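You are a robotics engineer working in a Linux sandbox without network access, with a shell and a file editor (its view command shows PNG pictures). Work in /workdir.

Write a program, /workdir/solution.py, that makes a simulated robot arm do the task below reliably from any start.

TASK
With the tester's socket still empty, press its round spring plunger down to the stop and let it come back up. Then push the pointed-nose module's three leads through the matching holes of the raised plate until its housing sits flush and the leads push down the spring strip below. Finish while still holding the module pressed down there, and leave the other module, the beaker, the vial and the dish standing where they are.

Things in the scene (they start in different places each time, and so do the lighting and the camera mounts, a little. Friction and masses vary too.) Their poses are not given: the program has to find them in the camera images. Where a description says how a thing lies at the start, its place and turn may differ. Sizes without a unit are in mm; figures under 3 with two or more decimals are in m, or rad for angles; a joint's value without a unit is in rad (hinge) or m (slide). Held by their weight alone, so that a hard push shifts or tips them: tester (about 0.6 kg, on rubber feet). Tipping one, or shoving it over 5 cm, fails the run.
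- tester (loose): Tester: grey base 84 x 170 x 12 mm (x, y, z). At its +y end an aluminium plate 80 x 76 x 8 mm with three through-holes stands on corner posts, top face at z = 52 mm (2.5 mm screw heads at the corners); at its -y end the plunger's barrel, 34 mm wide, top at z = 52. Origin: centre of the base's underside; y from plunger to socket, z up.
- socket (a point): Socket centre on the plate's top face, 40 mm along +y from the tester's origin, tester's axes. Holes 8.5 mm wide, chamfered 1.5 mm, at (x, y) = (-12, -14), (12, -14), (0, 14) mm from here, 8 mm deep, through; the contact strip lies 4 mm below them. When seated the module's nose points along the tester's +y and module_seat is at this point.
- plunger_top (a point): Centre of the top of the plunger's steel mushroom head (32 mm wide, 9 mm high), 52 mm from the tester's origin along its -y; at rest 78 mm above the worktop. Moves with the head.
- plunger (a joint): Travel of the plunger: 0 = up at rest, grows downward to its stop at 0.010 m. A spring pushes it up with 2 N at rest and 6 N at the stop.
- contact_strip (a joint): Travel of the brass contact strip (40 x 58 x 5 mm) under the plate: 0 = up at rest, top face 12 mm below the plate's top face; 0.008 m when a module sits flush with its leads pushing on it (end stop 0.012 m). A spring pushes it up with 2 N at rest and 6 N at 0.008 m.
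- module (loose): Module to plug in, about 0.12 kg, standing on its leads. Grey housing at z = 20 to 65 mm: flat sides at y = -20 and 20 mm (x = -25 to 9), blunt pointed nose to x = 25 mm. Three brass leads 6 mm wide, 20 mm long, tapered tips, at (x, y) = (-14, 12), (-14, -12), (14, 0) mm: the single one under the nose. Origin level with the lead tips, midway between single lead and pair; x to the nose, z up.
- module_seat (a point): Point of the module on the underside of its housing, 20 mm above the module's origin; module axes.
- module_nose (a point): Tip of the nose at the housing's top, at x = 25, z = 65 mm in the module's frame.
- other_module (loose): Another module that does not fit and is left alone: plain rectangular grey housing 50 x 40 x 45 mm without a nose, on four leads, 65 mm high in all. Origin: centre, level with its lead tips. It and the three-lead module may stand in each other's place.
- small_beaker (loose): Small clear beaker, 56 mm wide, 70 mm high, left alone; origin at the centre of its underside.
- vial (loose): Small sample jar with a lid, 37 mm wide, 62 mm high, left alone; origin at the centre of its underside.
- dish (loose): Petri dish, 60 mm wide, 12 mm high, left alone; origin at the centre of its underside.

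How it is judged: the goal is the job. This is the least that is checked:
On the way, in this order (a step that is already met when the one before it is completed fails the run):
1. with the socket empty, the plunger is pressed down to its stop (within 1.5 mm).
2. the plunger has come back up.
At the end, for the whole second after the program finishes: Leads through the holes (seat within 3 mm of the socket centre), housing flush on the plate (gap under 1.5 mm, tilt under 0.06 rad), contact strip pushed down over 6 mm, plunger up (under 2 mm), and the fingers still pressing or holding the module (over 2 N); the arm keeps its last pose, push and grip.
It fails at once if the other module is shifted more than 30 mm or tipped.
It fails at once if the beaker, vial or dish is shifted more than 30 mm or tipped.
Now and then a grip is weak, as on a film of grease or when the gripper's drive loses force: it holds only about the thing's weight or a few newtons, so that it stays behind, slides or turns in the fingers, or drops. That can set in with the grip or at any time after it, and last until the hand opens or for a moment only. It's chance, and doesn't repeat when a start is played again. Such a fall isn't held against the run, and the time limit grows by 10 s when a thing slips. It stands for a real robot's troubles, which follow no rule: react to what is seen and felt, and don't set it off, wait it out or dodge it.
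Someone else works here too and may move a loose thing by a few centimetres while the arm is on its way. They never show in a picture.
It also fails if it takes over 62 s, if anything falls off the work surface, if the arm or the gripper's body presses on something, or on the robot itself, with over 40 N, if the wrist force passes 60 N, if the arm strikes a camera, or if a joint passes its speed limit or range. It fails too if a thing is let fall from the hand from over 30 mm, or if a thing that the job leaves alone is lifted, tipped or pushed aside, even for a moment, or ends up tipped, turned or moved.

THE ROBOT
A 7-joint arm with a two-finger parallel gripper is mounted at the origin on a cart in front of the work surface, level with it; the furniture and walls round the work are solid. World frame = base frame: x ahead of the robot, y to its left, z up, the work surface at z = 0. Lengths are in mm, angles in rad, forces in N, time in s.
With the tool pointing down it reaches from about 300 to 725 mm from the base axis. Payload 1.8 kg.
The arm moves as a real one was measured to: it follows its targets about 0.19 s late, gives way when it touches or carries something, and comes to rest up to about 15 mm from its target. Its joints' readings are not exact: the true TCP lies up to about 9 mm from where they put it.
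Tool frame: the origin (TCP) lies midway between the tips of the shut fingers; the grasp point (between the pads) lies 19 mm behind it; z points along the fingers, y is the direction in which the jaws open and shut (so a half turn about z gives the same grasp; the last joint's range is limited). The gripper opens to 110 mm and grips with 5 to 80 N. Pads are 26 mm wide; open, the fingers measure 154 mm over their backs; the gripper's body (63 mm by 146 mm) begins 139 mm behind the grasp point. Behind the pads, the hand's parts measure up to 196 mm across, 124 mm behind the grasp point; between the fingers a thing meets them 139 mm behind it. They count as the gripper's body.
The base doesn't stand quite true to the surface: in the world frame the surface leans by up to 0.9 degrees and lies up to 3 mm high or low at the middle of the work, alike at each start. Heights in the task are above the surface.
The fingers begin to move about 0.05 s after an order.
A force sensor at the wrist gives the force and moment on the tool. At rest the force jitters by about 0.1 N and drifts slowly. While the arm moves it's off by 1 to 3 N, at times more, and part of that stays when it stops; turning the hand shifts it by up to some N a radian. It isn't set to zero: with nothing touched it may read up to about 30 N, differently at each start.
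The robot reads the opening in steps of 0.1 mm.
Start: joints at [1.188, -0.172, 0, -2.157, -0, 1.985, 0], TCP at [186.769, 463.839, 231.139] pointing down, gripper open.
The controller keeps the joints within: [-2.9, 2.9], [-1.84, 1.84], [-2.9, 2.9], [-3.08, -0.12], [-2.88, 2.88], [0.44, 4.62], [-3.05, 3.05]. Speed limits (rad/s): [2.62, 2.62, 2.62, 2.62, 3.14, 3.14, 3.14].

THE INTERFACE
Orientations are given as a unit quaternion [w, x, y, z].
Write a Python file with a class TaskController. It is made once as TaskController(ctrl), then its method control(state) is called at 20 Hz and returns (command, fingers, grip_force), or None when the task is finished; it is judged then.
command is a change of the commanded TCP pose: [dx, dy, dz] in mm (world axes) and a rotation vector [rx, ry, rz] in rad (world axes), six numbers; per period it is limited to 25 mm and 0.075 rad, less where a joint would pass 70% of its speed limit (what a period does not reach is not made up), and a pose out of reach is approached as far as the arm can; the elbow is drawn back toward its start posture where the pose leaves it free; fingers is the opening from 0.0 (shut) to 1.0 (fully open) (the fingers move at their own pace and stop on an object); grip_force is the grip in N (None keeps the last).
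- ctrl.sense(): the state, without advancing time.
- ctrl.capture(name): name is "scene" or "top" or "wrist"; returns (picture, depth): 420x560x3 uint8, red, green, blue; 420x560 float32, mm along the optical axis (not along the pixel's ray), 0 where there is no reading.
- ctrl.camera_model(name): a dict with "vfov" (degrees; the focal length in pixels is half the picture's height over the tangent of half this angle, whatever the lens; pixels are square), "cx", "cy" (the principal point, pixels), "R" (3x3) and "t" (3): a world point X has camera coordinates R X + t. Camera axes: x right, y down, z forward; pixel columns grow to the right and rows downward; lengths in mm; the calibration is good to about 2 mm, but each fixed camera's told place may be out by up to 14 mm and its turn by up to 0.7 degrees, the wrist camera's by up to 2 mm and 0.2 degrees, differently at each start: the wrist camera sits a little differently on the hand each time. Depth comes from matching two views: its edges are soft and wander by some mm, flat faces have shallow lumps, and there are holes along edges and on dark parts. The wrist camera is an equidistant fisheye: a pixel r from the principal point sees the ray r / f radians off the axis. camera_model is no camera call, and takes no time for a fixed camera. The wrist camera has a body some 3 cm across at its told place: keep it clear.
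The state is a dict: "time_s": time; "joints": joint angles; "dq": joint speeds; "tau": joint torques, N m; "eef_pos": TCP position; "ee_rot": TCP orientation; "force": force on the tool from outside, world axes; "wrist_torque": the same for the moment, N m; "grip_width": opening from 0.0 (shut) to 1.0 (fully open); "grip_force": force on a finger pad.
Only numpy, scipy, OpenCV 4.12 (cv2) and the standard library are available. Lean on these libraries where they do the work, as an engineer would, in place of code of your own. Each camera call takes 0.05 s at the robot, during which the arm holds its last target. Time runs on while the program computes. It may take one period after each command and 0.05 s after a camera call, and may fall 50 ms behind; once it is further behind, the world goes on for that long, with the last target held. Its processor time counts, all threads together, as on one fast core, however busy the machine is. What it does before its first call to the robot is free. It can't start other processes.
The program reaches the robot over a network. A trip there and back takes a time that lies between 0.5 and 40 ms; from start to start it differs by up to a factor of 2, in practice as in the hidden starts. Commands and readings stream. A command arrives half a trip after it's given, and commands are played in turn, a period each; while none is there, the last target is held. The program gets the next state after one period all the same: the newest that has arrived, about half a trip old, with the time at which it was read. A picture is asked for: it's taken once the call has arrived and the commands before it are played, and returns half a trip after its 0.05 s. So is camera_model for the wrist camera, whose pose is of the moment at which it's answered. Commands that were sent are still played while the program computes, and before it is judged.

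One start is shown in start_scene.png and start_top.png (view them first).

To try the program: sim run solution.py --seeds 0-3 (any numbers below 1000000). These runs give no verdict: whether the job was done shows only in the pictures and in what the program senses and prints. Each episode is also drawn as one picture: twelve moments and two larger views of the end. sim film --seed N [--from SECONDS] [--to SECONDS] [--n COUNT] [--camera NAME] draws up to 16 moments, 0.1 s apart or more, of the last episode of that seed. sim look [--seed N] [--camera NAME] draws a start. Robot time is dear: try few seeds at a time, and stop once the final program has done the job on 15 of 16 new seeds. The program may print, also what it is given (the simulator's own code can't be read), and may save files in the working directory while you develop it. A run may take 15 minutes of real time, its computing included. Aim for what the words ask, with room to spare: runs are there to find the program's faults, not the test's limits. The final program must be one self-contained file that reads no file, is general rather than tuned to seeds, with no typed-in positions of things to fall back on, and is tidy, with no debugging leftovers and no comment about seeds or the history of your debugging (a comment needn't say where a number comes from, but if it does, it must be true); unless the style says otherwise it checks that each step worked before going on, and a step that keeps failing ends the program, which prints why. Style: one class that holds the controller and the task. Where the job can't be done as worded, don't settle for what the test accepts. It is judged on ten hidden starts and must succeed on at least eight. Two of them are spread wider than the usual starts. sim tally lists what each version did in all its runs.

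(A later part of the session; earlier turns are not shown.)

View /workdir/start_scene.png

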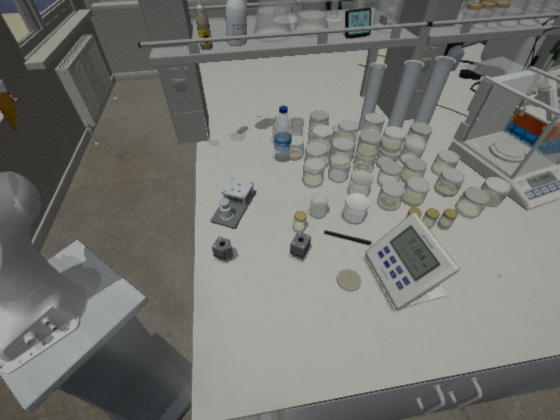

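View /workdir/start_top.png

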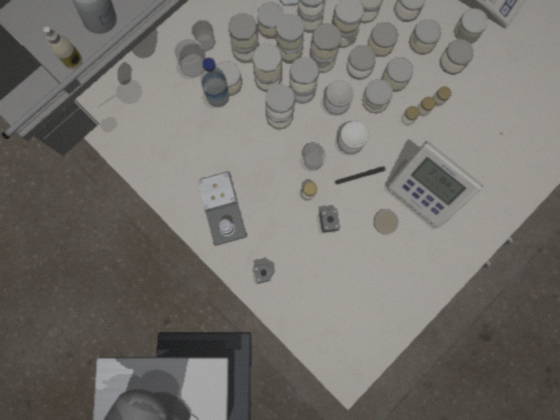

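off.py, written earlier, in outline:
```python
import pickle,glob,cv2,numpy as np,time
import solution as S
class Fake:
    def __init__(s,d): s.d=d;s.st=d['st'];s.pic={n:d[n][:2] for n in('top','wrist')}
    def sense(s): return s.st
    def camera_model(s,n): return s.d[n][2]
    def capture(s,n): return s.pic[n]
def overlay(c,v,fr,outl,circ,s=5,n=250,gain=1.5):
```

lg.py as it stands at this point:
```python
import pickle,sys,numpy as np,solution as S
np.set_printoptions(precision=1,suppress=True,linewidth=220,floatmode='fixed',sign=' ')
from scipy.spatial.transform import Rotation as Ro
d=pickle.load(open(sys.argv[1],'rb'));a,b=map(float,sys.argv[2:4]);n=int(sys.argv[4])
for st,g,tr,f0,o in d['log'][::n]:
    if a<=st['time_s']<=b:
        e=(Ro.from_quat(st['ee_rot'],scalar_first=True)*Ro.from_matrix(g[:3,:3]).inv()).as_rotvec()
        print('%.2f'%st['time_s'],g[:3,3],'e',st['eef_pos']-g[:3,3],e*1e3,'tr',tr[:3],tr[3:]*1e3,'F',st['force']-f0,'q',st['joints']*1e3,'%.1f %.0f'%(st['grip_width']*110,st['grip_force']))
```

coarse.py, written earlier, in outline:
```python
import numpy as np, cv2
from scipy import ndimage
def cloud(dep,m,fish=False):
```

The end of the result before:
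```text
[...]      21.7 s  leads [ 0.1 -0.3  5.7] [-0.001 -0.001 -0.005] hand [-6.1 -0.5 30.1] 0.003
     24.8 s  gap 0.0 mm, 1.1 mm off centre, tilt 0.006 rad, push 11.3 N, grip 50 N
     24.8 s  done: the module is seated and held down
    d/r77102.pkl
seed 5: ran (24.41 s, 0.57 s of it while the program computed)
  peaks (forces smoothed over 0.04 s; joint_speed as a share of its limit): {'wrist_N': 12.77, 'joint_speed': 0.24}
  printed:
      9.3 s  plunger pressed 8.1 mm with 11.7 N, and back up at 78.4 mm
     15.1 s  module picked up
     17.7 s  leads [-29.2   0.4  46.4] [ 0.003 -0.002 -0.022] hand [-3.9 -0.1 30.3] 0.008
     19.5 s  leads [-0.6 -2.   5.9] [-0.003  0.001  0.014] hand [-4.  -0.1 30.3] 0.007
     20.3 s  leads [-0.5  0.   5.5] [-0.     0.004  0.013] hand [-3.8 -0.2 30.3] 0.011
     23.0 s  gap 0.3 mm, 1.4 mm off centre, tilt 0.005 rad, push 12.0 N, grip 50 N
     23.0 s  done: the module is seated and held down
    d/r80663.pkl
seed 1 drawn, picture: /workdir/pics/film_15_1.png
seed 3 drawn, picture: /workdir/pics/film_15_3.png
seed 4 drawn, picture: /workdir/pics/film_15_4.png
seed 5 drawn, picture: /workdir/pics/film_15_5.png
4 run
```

```bash
cd /workdir; cat > rp.py <<'E'
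from off import *
import sys
def replay(f):
    d=pickle.load(open(f,'rb'))
    class F:
        st=d['first']
        def sense(s): return s.st
        def camera_model(s,n): return d['models'][n]
        def capture(s,n): return s.pic
    F=F();c=S.TaskController(F)
    for n,pic,st,sock,mod in d['shots']:
        F.st=st;F.pic=pic;c.socket=sock;c.module=mod
        yield c,n,st,c.look(n)
if __name__=='__main__':
  ims=[]
  for f in sys.argv[1:]:
    d=pickle.load(open(f,'rb'));print([(round(st['eef_pos'][2],1),round((st['force']-f0)[2],1)) for st,g,tr,f0,o in d['log'][::2] if 6<st['time_s']<8.7].__str__().replace('np.float64',''))
    R=[]
    for c,n,st,v in replay(f):
        if n=='wrist' and abs(st['grip_width']*110-38)<3 and st['time_s']>18.5:
            c.find_in_hand(v);c.find_socket(v)
            R.append([overlay(c,v,c.socket@c.pose(z=2.5),S.PLATE,[(x,y,5) for x,y in S.PLATE_SCREWS],4,200),overlay(c,v,c.tcp@c.in_hand@c.pose(z=66),S.MODULE,S.MODULE_MARKS,5,200,2)])
    ims+=R[-2]+R[-1]
  sheet(ims,4,'d/a.png')
E
python3 rp.py d/r74976.pkl d/r89860.pkl d/r77102.pkl d/r80663.pkl
```

View /workdir/d/a.png

```text
[((98.5), (-0.1)), ((98.7), (-0.1)), ((98.8), (0.2)), ((98.1), (0.2)), ((96.7), (0.1)), ((94.9), (0.0)), ((92.7), (0.3)), ((90.4), (-0.1)), ((88.2), (0.2)), ((86.1), (-0.2)), ((84.6), (1.4)), ((84.2), (2.1)), ((83.6), (2.7)), ((82.6), (3.0)), ((81.4), (3.2)), ((80.2), (3.9)), ((79.0), (4.4)), ((77.8), (4.5)), ((76.6), (5.1)), ((75.2), (5.8)), ((74.6), (9.2)), ((74.5), (10.0)), ((74.4), (10.8)), ((74.4), (11.8)), ((74.3), (12.4)), ((74.3), (12.7))]
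[((88.7), (0.4)), ((86.8), (0.1)), ((85.2), (2.2)), ((84.6), (2.4)), ((84.0), (2.8)), ((83.0), (3.1)), ((81.8), (3.7)), ((80.5), (4.0)), ((79.3), (4.2)), ((78.0), (4.8)), ((76.6), (5.3)), ((75.2), (7.0)), ((75.0), (10.1)), ((75.0), (10.7)), ((74.9), (11.0)), ((74.9), (11.6)), ((74.8), (11.8)), ((74.9), (10.8)), ((76.4), (4.7)), ((81.1), (2.8)), ((89.8), (-0.4)), ((101.3), (-0.5)), ((115.8), (-0.1)), ((130.2), (1.1)), ((139.7), (1.5)), ((142.5), (0.7)), ((141.2), (0.1))]
[((92.2), (0.1)), ((89.7), (-0.2)), ((87.5), (0.7)), ((86.3), (2.0)), ((85.9), (2.3)), ((85.2), (2.7)), ((84.2), (3.2)), ((83.0), (3.4)), ((81.9), (4.0)), ((80.7), (4.4)), ((79.5), (4.9)), ((78.1), (5.1)), ((76.8), (6.1)), ((76.4), (10.0)), ((76.4), (9.9)), ((76.4), (10.6)), ((76.3), (10.8)), ((76.3), (11.3)), ((76.3), (11.7)), ((76.5), (8.8)), ((78.1), (4.6)), ((83.2), (2.2)), ((91.6), (-0.2)), ((102.4), (-0.6)), ((116.3), (-0.1)), ((129.8), (0.8)), ((138.2), (1.1))]
[((91.6), (-0.0)), ((89.4), (0.1)), ((87.4), (0.1)), ((85.6), (1.6)), ((84.9), (2.1)), ((84.3), (2.3)), ((83.4), (2.7)), ((82.2), (3.5)), ((81.0), (3.5)), ((79.8), (3.9)), ((78.6), (4.3)), ((77.4), (5.0)), ((76.0), (5.3)), ((75.0), (9.3)), ((75.0), (10.1)), ((74.9), (10.2)), ((74.9), (11.0)), ((74.8), (11.3)), ((74.8), (12.1)), ((74.7), (12.5)), ((75.5), (5.5)), ((78.2), (4.0)), ((85.2), (1.0)), ((94.7), (-0.4)), ((107.3), (-0.3)), ((121.6), (0.3)), ((133.5), (1.3))]
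```

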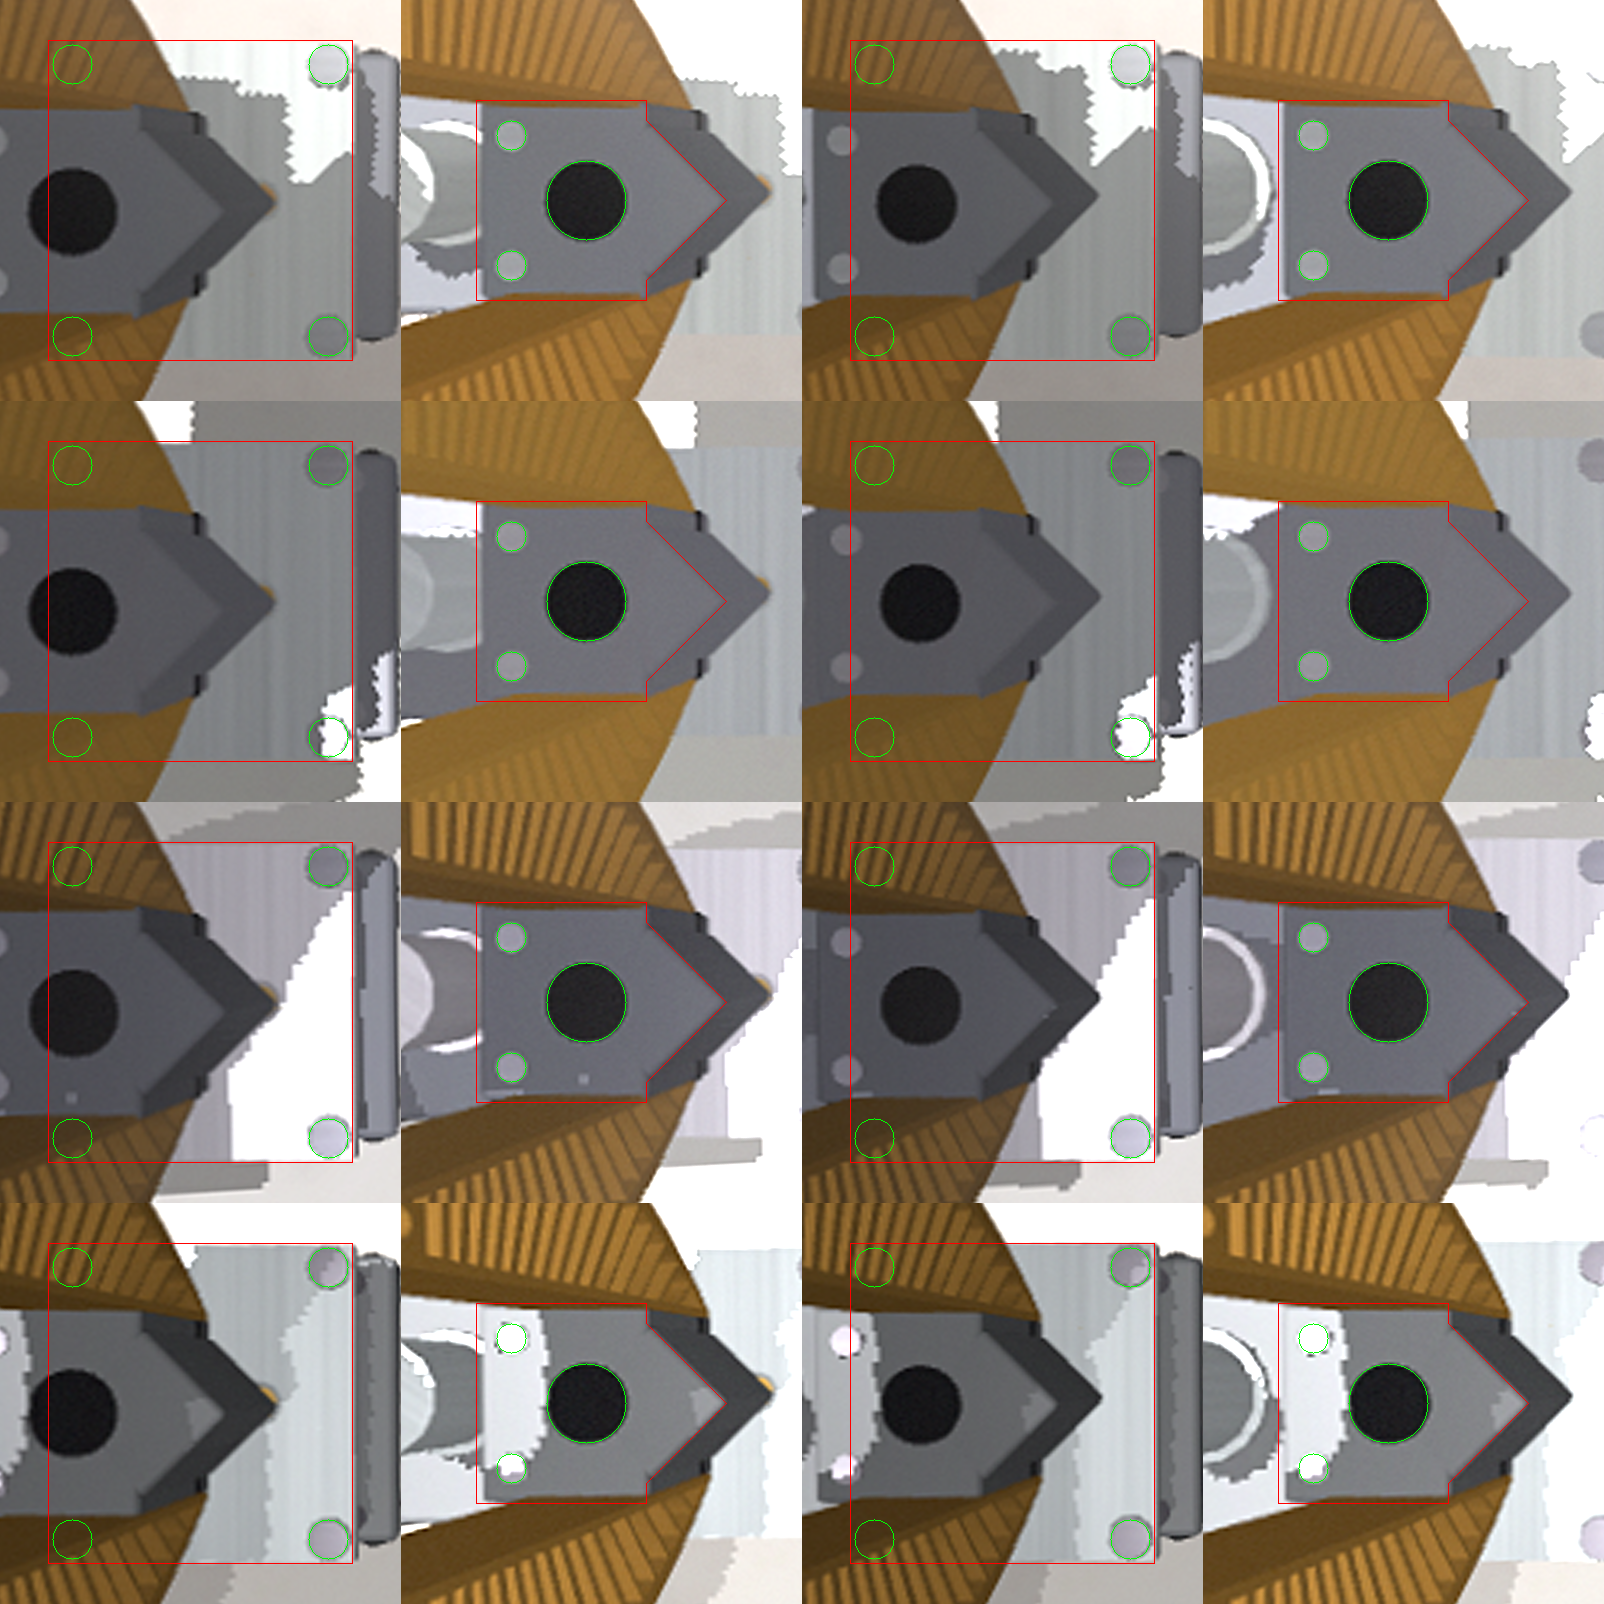

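```bash
cd /workdir; sim run dev.py --seeds 6-15 | grep -v "spot\|tester [0-9]\|   module [0-9]\|drawn\|printed"
```

```text
seed 6: ran (27.67 s, 0.43 s of it while the program computed)
  peaks (forces smoothed over 0.04 s; joint_speed as a share of its limit): {'wrist_N': 12.91, 'joint_speed': 0.51}
      9.5 s  plunger pressed 10.8 mm with 12.0 N, and back up at 78.4 mm
     17.4 s  module picked up
     20.7 s  leads [-27.6   0.   45.7] [ 0.001 -0.002  0.018] hand [-5.  -0.1 29.6] 0.004
     22.4 s  leads [-1.1 -1.6  6. ] [-0.001  0.002  0.001] hand [-4.8 -0.1 29.6] 0.006
     23.2 s  leads [-0.2 -0.7  5.2] [-0.001  0.001  0.001] hand [-4.8 -0.1 29.6] 0.007
     26.3 s  gap 0.2 mm, 1.4 mm off centre, tilt 0.004 rad, push 12.3 N, grip 50 N
     26.3 s  done: the module is seated and held down
    d/r14959.pkl
seed 7: ran (26.8 s, 0.66 s of it while the program computed)
  peaks (forces smoothed over 0.04 s; joint_speed as a share of its limit): {'wrist_N': 13.07, 'joint_speed': 0.42}
      9.9 s  plunger pressed 9.5 mm with 12.2 N, and back up at 78.4 mm
     16.1 s  module picked up
     19.2 s  leads [-29.8   3.3  46.6] [ 0.002  0.002 -0.01 ] hand [-2.8 -1.1 29.8] 0.010
     21.8 s  leads [ 0.1 -2.2  4.9] [-0.003  0.002 -0.005] hand [-2.6 -1.1 29.8] 0.012
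     22.6 s  leads [-0.1  0.2  4.8] [-0.    -0.001  0.012] hand [-2.7 -1.1 29.8] 0.009
     25.4 s  gap 0.4 mm, 1.1 mm off centre, tilt 0.004 rad, push 12.3 N, grip 50 N
     25.4 s  done: the module is seated and held down
    d/r8341.pkl
seed 8: ran (33.87 s, 0.74 s of it while the program computed)
  peaks (forces smoothed over 0.04 s; joint_speed as a share of its limit): {'wrist_N': 11.65, 'joint_speed': 0.43}; upsets: ['module was moved 16 mm at 10.1 s']
      9.3 s  plunger pressed 9.8 mm with 10.7 N, and back up at 78.4 mm
     17.7 s  the module did not come up with the hand
     22.9 s  module picked up
     26.1 s  leads [-29.    4.   45.7] [0.005 0.001 0.007] hand [-2.6 -1.2 30.4] 0.012
     28.8 s  leads [-1.8 -2.4  4.7] [-0.003  0.002 -0.001] hand [-2.5 -1.3 30.4] 0.012
     29.6 s  leads [-0.4 -0.3  4.6] [-0.001  0.005 -0.003] hand [-2.3 -1.2 30.5] 0.016
     32.5 s  gap 0.1 mm, 1.6 mm off centre, tilt 0.007 rad, push 11.5 N, grip 50 N
     32.5 s  done: the module is seated and held down
    d/r89912.pkl
seed 9: ran (25.67 s, 0.49 s of it while the program computed)
  peaks (forces smoothed over 0.04 s; joint_speed as a share of its limit): {'wrist_N': 13.94, 'joint_speed': 0.46}; upsets: ['module was moved 22 mm at 4.2 s']
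     10.0 s  plunger pressed 11.1 mm with 12.1 N, and back up at 77.9 mm
     16.1 s  module picked up
     18.5 s  leads [-31.6   2.   43.9] [0.007 0.008 0.003] hand [-6.3  0.4 29.9] 0.004
     20.8 s  leads [-0.8 -1.8  5.9] [-0.005  0.     0.006] hand [-6.4  0.3 29.8] 0.002
     21.6 s  leads [-0.4 -0.5  5.2] [-0.001  0.002  0.017] hand [-6.3  0.3 29.8] 0.005
     24.3 s  gap -0.1 mm, 1.5 mm off centre, tilt 0.006 rad, push 12.4 N, grip 50 N
     24.3 s  done: the module is seated and held down
    d/r73506.pkl
seed 10: ran (25.76 s, 0.48 s of it while the program computed)
  peaks (forces smoothed over 0.04 s; joint_speed as a share of its limit): {'wrist_N': 12.33, 'joint_speed': 0.51}
      9.3 s  plunger pressed 9.3 mm with 12.3 N, and back up at 78.2 mm
     16.0 s  module picked up
     18.5 s  leads [-29.   -0.3  45.1] [0.003 0.004 0.003] hand [-5.8 -1.9 30. ] 0.004
     20.2 s  leads [-0.6 -1.8  6.5] [-0.001 -0.001  0.001] hand [-5.7 -1.9 30. ] 0.004
     21.5 s  leads [-0.8 -0.5  5.5] [-0.  0. -0.] hand [-5.7 -2.  30. ] 0.004
     24.4 s  gap 0.1 mm, 1.5 mm off centre, tilt 0.004 rad, push 12.1 N, grip 50 N
     24.4 s  done: the module is seated and held down
    d/r91858.pkl
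seed 11: ran (28.75 s, 0.6 s of it while the program computed)
  peaks (forces smoothed over 0.04 s; joint_speed as a share of its limit): {'wrist_N': 12.4, 'joint_speed': 0.43}
     10.0 s  plunger pressed 9.4 mm with 11.4 N, and back up at 78.2 mm
     17.4 s  module picked up
     21.9 s  leads [-30.4   1.3  47. ] [ 0.003  0.001 -0.001] hand [-3.2  0.1 29.8] 0.007
     23.5 s  leads [ 0.5 -1.4  5.6] [-0.002  0.002 -0.004] hand [-3.1  0.1 29.9] 0.009
     24.4 s  leads [-0.5 -0.7  4.9] [-0.003  0.002 -0.   ] hand [-3.   0.2 29.8] 0.009
     27.3 s  gap 0.1 mm, 1.1 mm off centre, tilt 0.004 rad, push 11.3 N, grip 50 N
     27.3 s  done: the module is seated and held down
    d/r92912.pkl
seed 12: ran (27.64 s, 0.82 s of it while the program computed)
  peaks (forces smoothed over 0.04 s; joint_speed as a share of its limit): {'wrist_N': 12.82, 'joint_speed': 0.41}
      9.2 s  plunger pressed 12.4 mm with 12.3 N, and back up at 77.8 mm
       module -0.04 -0.22
     16.9 s  module picked up
     20.5 s  leads [-30.4   1.7  47.4] [ 0.003  0.007 -0.021] hand [-3.3 -0.7 30.3] 0.007
     22.4 s  leads [ 0.2 -1.9  5. ] [-0.005 -0.001  0.016] hand [-3.3 -0.9 30.4] 0.004
     23.2 s  leads [-0.4 -0.8  4.5] [-0.001  0.002  0.008] hand [-3.1 -0.8 30.3] 0.008
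     26.2 s  gap -0.1 mm, 1.3 mm off centre, tilt 0.005 rad, push 12.2 N, grip 50 N
     26.2 s  done: the module is seated and held down
    d/r99986.pkl
seed 13: ran (24.87 s, 0.4 s of it while the program computed)
  peaks (forces smoothed over 0.04 s; joint_speed as a share of its limit): {'wrist_N': 12.68, 'joint_speed': 0.36}; upsets: ['module was moved 32 mm at 3.1 s']
      9.4 s  plunger pressed 12.0 mm with 12.3 N, and back up at 77.8 mm
     15.2 s  module picked up
     17.4 s  leads [-29.9   1.   46. ] [ 0.003 -0.001  0.025] hand [-4.5  0.5 30.7] 0.007
     19.4 s  leads [-1.  -1.6  6.3] [-0.002 -0.001 -0.025] hand [-4.5  0.5 30.7] 0.004
     20.2 s  leads [-0.4 -0.4  5.4] [-0.003  0.002  0.002] hand [-4.4  0.5 30.7] 0.005
     23.5 s  gap -0.0 mm, 1.5 mm off centre, tilt 0.007 rad, push 11.4 N, grip 50 N
     23.5 s  done: the module is seated and held down
    d/r64031.pkl
seed 14: ran (28.81 s, 0.68 s of it while the program computed)
  peaks (forces smoothed over 0.04 s; joint_speed as a share of its limit): {'wrist_N': 12.1, 'joint_speed': 0.42}
      9.4 s  plunger pressed 11.4 mm with 11.4 N, and back up at 77.9 mm
     17.3 s  module picked up
     22.2 s  leads [-29.3   1.   46.1] [0.002 0.004 0.002] hand [-3.7 -0.3 30.2] 0.010
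     23.8 s  leads [-1.  -1.6  5.9] [-0.003 -0.     0.006] hand [-3.8 -0.2 30.2] 0.008
     24.6 s  leads [-0.4 -0.7  5.2] [-0.003 -0.001  0.009] hand [-3.7 -0.2 30.2] 0.006
     27.4 s  gap -0.1 mm, 1.6 mm off centre, tilt 0.006 rad, push 12.5 N, grip 50 N
     27.4 s  done: the module is seated and held down
    d/r67007.pkl
seed 15: ran (26.88 s, 0.6 s of it while the program computed)
  peaks (forces smoothed over 0.04 s; joint_speed as a share of its limit): {'wrist_N': 12.75, 'joint_speed': 0.42}
      9.1 s  plunger pressed 11.5 mm with 12.6 N, and back up at 78.2 mm
     15.9 s  module picked up
     19.5 s  leads [-29.3   1.1  46.6] [ 0.003  0.002 -0.001] hand [-3.9 -2.4 30.2] 0.009
     21.6 s  leads [-0.5 -1.7  5.5] [-0.004  0.001 -0.001] hand [-3.7 -2.5 30.3] 0.009
     22.5 s  leads [-0.3 -0.3  5.3] [-0.     0.003 -0.   ] hand [-3.8 -2.5 30.3] 0.011
     25.5 s  gap 0.1 mm, 1.5 mm off centre, tilt 0.004 rad, push 11.5 N, grip 50 N
     25.5 s  done: the module is seated and held down
    d/r75180.pkl
10 run
```

```bash
cd /workdir; python3 lg.py d/r89912.pkl 13.5 18 2 | sed 's/tr .* F/F/; s/q \[.*\]//'; cat > rp2.py <<'E'
from rp import *
ims=[]
for f in sys.argv[1:]:
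    for c,n,st,v in replay(f):
        if n=='wrist' and 10<st['time_s']<18:
            im=v.colour[60:360,130:430].copy();cv2.putText(im,'%.1f'%st['time_s'],(5,20),0,.6,(255,0,0));ims.append(cv2.resize(im,None,fx=1.4,fy=1.4))
            if abs(st['grip_width']*110-38)<3: print(st['time_s'],c.find_in_hand(v),np.linalg.inv(c.in_hand))
sheet(ims,4,'d/a.png')
E
python3 rp2.py d/r89912.pkl d/r99986.pkl; sim film --seed 8 --from 14 --to 18 --n 12 --camera wrist
```

View /workdir/d/a.png

```text
13.59 [ 369.5 -331.3   44.8] e [-0.0 -0.7 18.9] [-4.7 -2.4 -5.0] F [ 0.2  0.1  0.6]  54.0 0
13.69 [ 369.6 -331.2   39.3] e [-0.1 -0.5 16.8] [-4.4 -2.2 -4.8] F [ 0.0  0.2 -0.2]  54.0 0
13.79 [ 369.7 -331.1   35.6] e [-0.3 -0.3 13.0] [-3.7 -1.7 -4.5] F [-0.3  0.3  0.1]  54.0 0
13.89 [ 369.7 -331.1   34.2] e [-0.1 -0.4  7.9] [-2.7 -0.6 -4.1] F [ 0.0 -0.0  0.0]  54.0 0
13.99 [ 369.7 -331.1   34.2] e [-0.5 -0.0  2.9] [-0.3  2.6 -3.8] F [ 0.3  0.1 -0.5]  54.0 0
14.09 [ 369.7 -331.1   34.2] e [-1.3  0.6  1.1] [ 2.1  5.4 -3.8] F [-0.7  0.6 -0.1]  54.0 0
14.19 [ 369.7 -331.1   34.2] e [-1.1  0.5  1.3] [ 1.9  4.6 -3.7] F [-0.2  0.1  0.2]  54.0 0
14.29 [ 369.7 -331.1   34.2] e [-0.1 -0.1  1.1] [-0.7  0.3 -3.3] F [ 0.1 -0.0  0.1]  54.0 0
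14.39 [ 369.7 -331.1   34.2] e [ 0.2 -0.3  0.4] [-1.8 -1.3 -2.7] F [ 0.1 -0.2  0.0]  50.9 0
14.49 [ 369.7 -331.1   34.2] e [ 0.2 -0.3 -0.0] [-1.9 -1.6 -2.4] F [-0.3  0.3  2.4]  37.7 50
14.59 [ 369.7 -331.1   34.2] e [ 0.3 -0.4  0.0] [-1.9 -1.7 -2.4] F [-0.2  0.3  2.6]  37.7 50
14.69 [ 369.7 -331.1   36.5] e [ 0.3 -0.4 -2.2] [-2.1 -2.0 -2.3] F [ 0.1 -0.2  0.7]  39.4 6
14.79 [ 369.7 -331.1   41.7] e [ 0.4 -0.4 -7.5] [-2.0 -2.0 -2.3] F [-0.2  0.1 -0.2]  39.7 3
14.89 [ 369.7 -331.1   47.6] e [  0.4  -0.4 -12.6] [-1.4 -1.3 -2.3] F [-0.4 -0.2 -0.9]  39.7 3
14.99 [ 369.7 -331.1   51.6] e [  0.4  -0.5 -14.2] [ 0.1  0.2 -2.4] F [-0.6  0.3 -0.5]  39.7 3
15.09 [ 369.7 -331.1   52.2] e [  0.7  -0.6 -10.2] [ 1.0  0.9 -2.5] F [ 0.2  0.1 -0.5]  39.7 3
15.19 [ 369.7 -331.1   52.2] e [ 1.0 -0.7 -4.9] [ 0.4 -0.4 -2.6] F [-0.3  0.1 -1.2]  37.0 53
15.29 [ 369.7 -331.1   52.2] e [ 1.7 -1.3 -1.1] [-3.4 -5.2 -2.6] F [ 0.2  0.0 -0.5]  36.8 50
15.39 [ 369.7 -331.1   52.2] e [ 1.4 -0.9  0.1] [-4.3 -6.6 -2.6] F [-0.2 -0.2 -1.1]  36.8 50
15.57 [ 369.7 -331.1   50.4] e [-0.0  0.7  1.5] [-0.0 -1.8 -2.2] F [-0.1  0.1 -1.0]  36.8 50
15.68 [ 369.7 -331.1   45.9] e [ 0.2  0.6  5.5] [ 0.7 -0.9 -2.0] F [ 0.1  0.2 -1.1]  36.8 50
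15.78 [ 369.7 -331.1   40.6] e [ 0.1  0.5  9.6] [ 1.3 -0.1 -2.2] F [ 0.3 -0.2 -1.0]  36.8 50
15.88 [ 369.7 -331.1   36.1] e [-0.0  0.3 11.4] [ 0.7 -0.6 -2.6] F [ 0.3 -0.1 -0.5]  36.8 50
15.97 [ 369.7 -331.1   36.1] e [ 0.7 -0.7 10.5] [-1.8 -3.4 -2.9] F [-1.1  0.9  6.1]  36.8 50
16.07 [ 369.7 -331.1   36.1] e [ 1.2 -1.1  9.5] [-3.7 -5.5 -2.8] F [ 0.0 -0.3  0.9]  48.9 0
16.18 [ 369.7 -331.1   36.1] e [ 0.5 -0.5  4.9] [-2.8 -4.3 -2.8] F [-0.1 -0.0 -0.0]  53.4 0
16.27 [ 369.7 -331.1   36.1] e [-0.3  0.2  0.6] [-0.5 -1.4 -2.7] F [-0.2 -0.0 -0.4]  53.9 0
16.38 [ 369.7 -331.1   36.1] e [-0.7  0.5 -1.6] [ 0.8  0.2 -2.6] F [-0.2  0.1 -0.0]  54.0 0
16.48 [ 369.7 -331.1   41.5] e [-0.7  0.6 -7.5] [ 1.1  0.6 -2.5] F [-0.2  0.2  0.0]  54.0 0
16.57 [ 369.7 -331.1   55.6] e [ -0.6   0.6 -21.4] [ 1.0  0.3 -2.5] F [-0.3  0.0 -0.3]  54.0 0
16.68 [ 369.7 -331.1   74.7] e [ -0.2   0.5 -38.1] [ 2.2  1.6 -2.1] F [-0.4 -0.3 -0.8]  54.0 0
16.77 [ 369.7 -331.1   95.6] e [  0.4   0.4 -51.2] [ 5.1  4.5 -1.8] F [-0.2  0.5 -0.8]  54.0 0
16.88 [ 369.7 -331.1  114.8] e [  1.2   0.0 -55.9] [ 7.9  7.1 -1.7] F [ 0.2  0.1 -1.3]  54.0 0
16.98 [ 369.7 -331.1  128.8] e [  2.2  -0.6 -49.8] [ 9.0  7.3 -1.9] F [ 0.1 -0.1 -0.3]  54.0 0
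17.07 [ 369.7 -331.1  134.2] e [  3.0  -1.2 -32.7] [ 7.7  4.9 -2.1] F [ 0.6 -0.1  1.1]  54.0 0
17.18 [ 369.7 -331.1  134.2] e [  2.3  -0.5 -13.0] [ 4.0 -0.4 -2.4] F [ 0.5  0.5  1.7]  54.0 0
17.27 [ 369.7 -331.1  134.2] e [ 4.0 -2.3  0.5] [ -8.9 -15.1  -2.2] F [-0.0  0.1  1.9]  54.0 0
17.38 [ 369.7 -331.1  134.2] e [ 5.0 -3.6  4.9] [-15.2 -21.1  -1.8] F [ 0.4 -0.3  1.2]  54.0 0
17.48 [ 369.7 -331.1  134.2] e [ 2.4 -1.6  2.6] [ -8.4 -12.4  -1.6] F [-0.5 -0.5 -0.5]  54.0 0
17.57 [ 369.7 -331.1  134.2] e [ 0.3  0.3  0.4] [-0.6 -2.8 -1.2] F [-0.5 -0.1 -0.2]  54.0 0
17.68 [ 369.5 -330.3  134.1] e [ 0.3 -0.2 -0.6] [ 2.4  1.1 -0.9] F [-0.3  0.1 -0.0]  54.0 0
17.77 [ 368.2 -324.8  133.3] e [ 1.9 -6.0 -0.2] [ 1.3  2.3 -0.7] F [ 0.1 -0.3 -0.2]  54.0 0
17.88 [ 366.2 -316.4  132.1] e [  3.9 -13.9   1.1] [-1.5  2.5  0.2] F [-0.2 -0.4 -0.1]  54.0 0
17.98 [ 364.2 -308.1  130.9] e [  5.5 -19.1   1.9] [-3.4  3.9  1.8] F [ 0.1 -0.9 -0.1]  54.0 0
15.525 True [[ 1.   -0.    0.01 -2.52]
 [-0.   -1.    0.   -1.11]
 [ 0.01  0.   -1.   42.92]
 [ 0.    0.    0.    1.  ]]
16.925 True [[ 1.   -0.01  0.   -3.72]
 [-0.01 -1.   -0.   -0.75]
 [ 0.   -0.   -1.   30.28]
 [ 0.    0.    0.    1.  ]]
picture: /workdir/pics/part_0_8.png
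```

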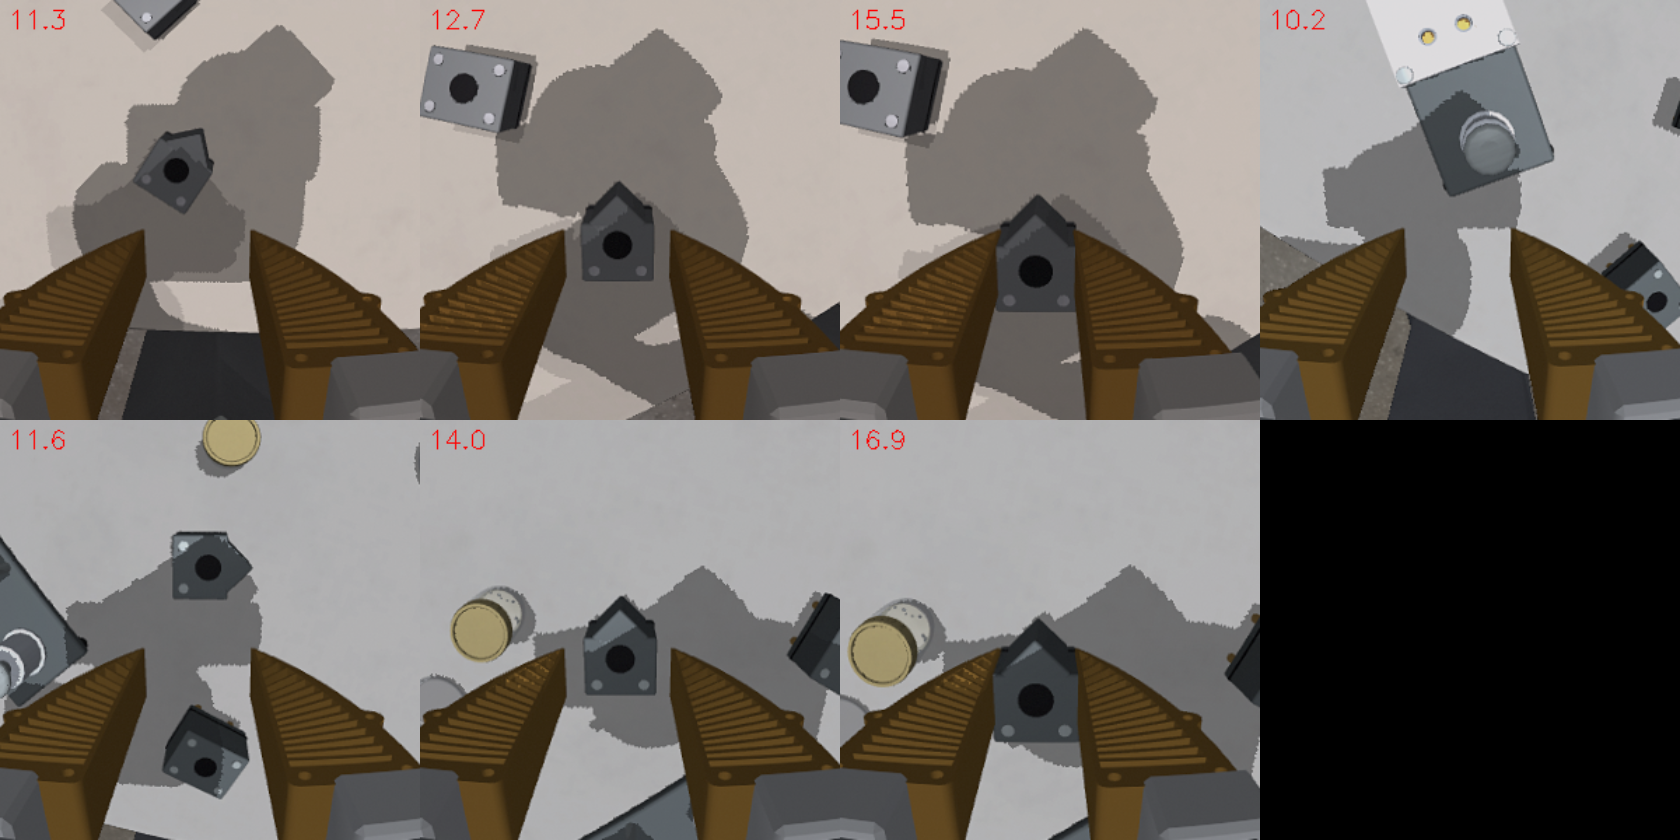

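```bash
cd /workdir; cat > chk.py <<'E'
from rp import *
from coarse import cloud
for f in sorted(glob.glob('d/r*.pkl')):
    d=pickle.load(open(f,'rb'));L=d['log']
    held=[(st['time_s'],st['grip_force']) for st,g,tr,f0,o in L if o==0 and 30<st['grip_width']*110<41 and st['time_s']>11]
    q=np.array([l[0]['joints'] for l in L]);y=[];ih=[]
    for c,n,st,v in replay(f):
        if n!='wrist':continue
        w=st['grip_width']*110
        if w>50:
            P=cv2.transform(v.points,np.linalg.inv(c.tcp)[:3]).reshape(-1,3);P=P[(abs(P[:,0])<8)&(P[:,2]>-70)&(P[:,2]<-25)&(abs(abs(P[:,1])-w/2)<6)]
            y.append((np.median(P[P[:,1]>0,1])+np.median(P[P[:,1]<0,1]))/2)
        elif w>30 and not ih and c.find_in_hand(v): ih=[c.in_hand[1,3]]
    print(f,'dips',[round(t,1) for t,g in held if g<40][:8],'q7',q[:,6].min().round(2),q[:,6].max().round(2),'q4max',q[:,3].max().round(2),np.array(y),np.array(ih))
E
python3 chk.py
```

```text
d/r14959.pkl dips [] q7 -2.85 0.04 q4max -1.65 [-0.18 -0.12] [-0.06]
d/r64031.pkl dips [14.4, 14.5, 14.5, 14.6, 14.6, 14.7, 14.7, 14.8] q7 -0.64 0.0 q4max -1.64 [0.59 0.81] [0.6]
d/r67007.pkl dips [] q7 -0.88 2.38 q4max -1.94 [-0.23 -0.18] [0.04]
d/r71165.pkl dips [] q7 -1.41 0.03 q4max -1.63 [-0.2  -0.31] [-0.35]
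d/r73506.pkl dips [] q7 -1.02 0.02 q4max -2.01 [0.3  0.19] [0.32]
d/r74976.pkl dips [] q7 -1.45 0.0 q4max -1.64 [-2.06 -2.14] [-2.05]
d/r75180.pkl dips [] q7 -0.42 1.59 q4max -1.76 [-2.35 -2.48] [-2.22]
d/r75785.pkl dips [] q7 -2.44 0.0 q4max -1.67 [ 0.03 -0.08  0.12] [-0.22]
d/r77102.pkl dips [] q7 -1.3 0.0 q4max -1.5 [-0.6  -0.55] [-0.64]
d/r80663.pkl dips [14.0] q7 -0.59 0.0 q4max -1.55 [-0.07 -0.07] [-0.19]
d/r8341.pkl dips [] q7 -0.43 0.99 q4max -2.04 [-1.12 -1.23] [-0.95]
d/r89860.pkl dips [] q7 -1.39 0.0 q4max -1.59 [-0.7  -0.59] [-0.78]
d/r89912.pkl dips [14.6, 14.7, 14.7, 14.8, 14.8, 14.9, 14.9, 15.0] q7 -0.96 0.64 q4max -2.1 [-1.3  -1.37 -1.16 -1.34] [-1.11]
d/r91858.pkl dips [] q7 -1.84 0.02 q4max -1.6 [-1.84 -1.89] [-1.98]
d/r92912.pkl dips [] q7 -0.56 2.47 q4max -1.82 [0.1  0.02] [0.19]
d/r99986.pkl dips [] q7 -0.45 1.56 q4max -1.74 [-0.68 -0.58 -0.66] [-0.79]
```

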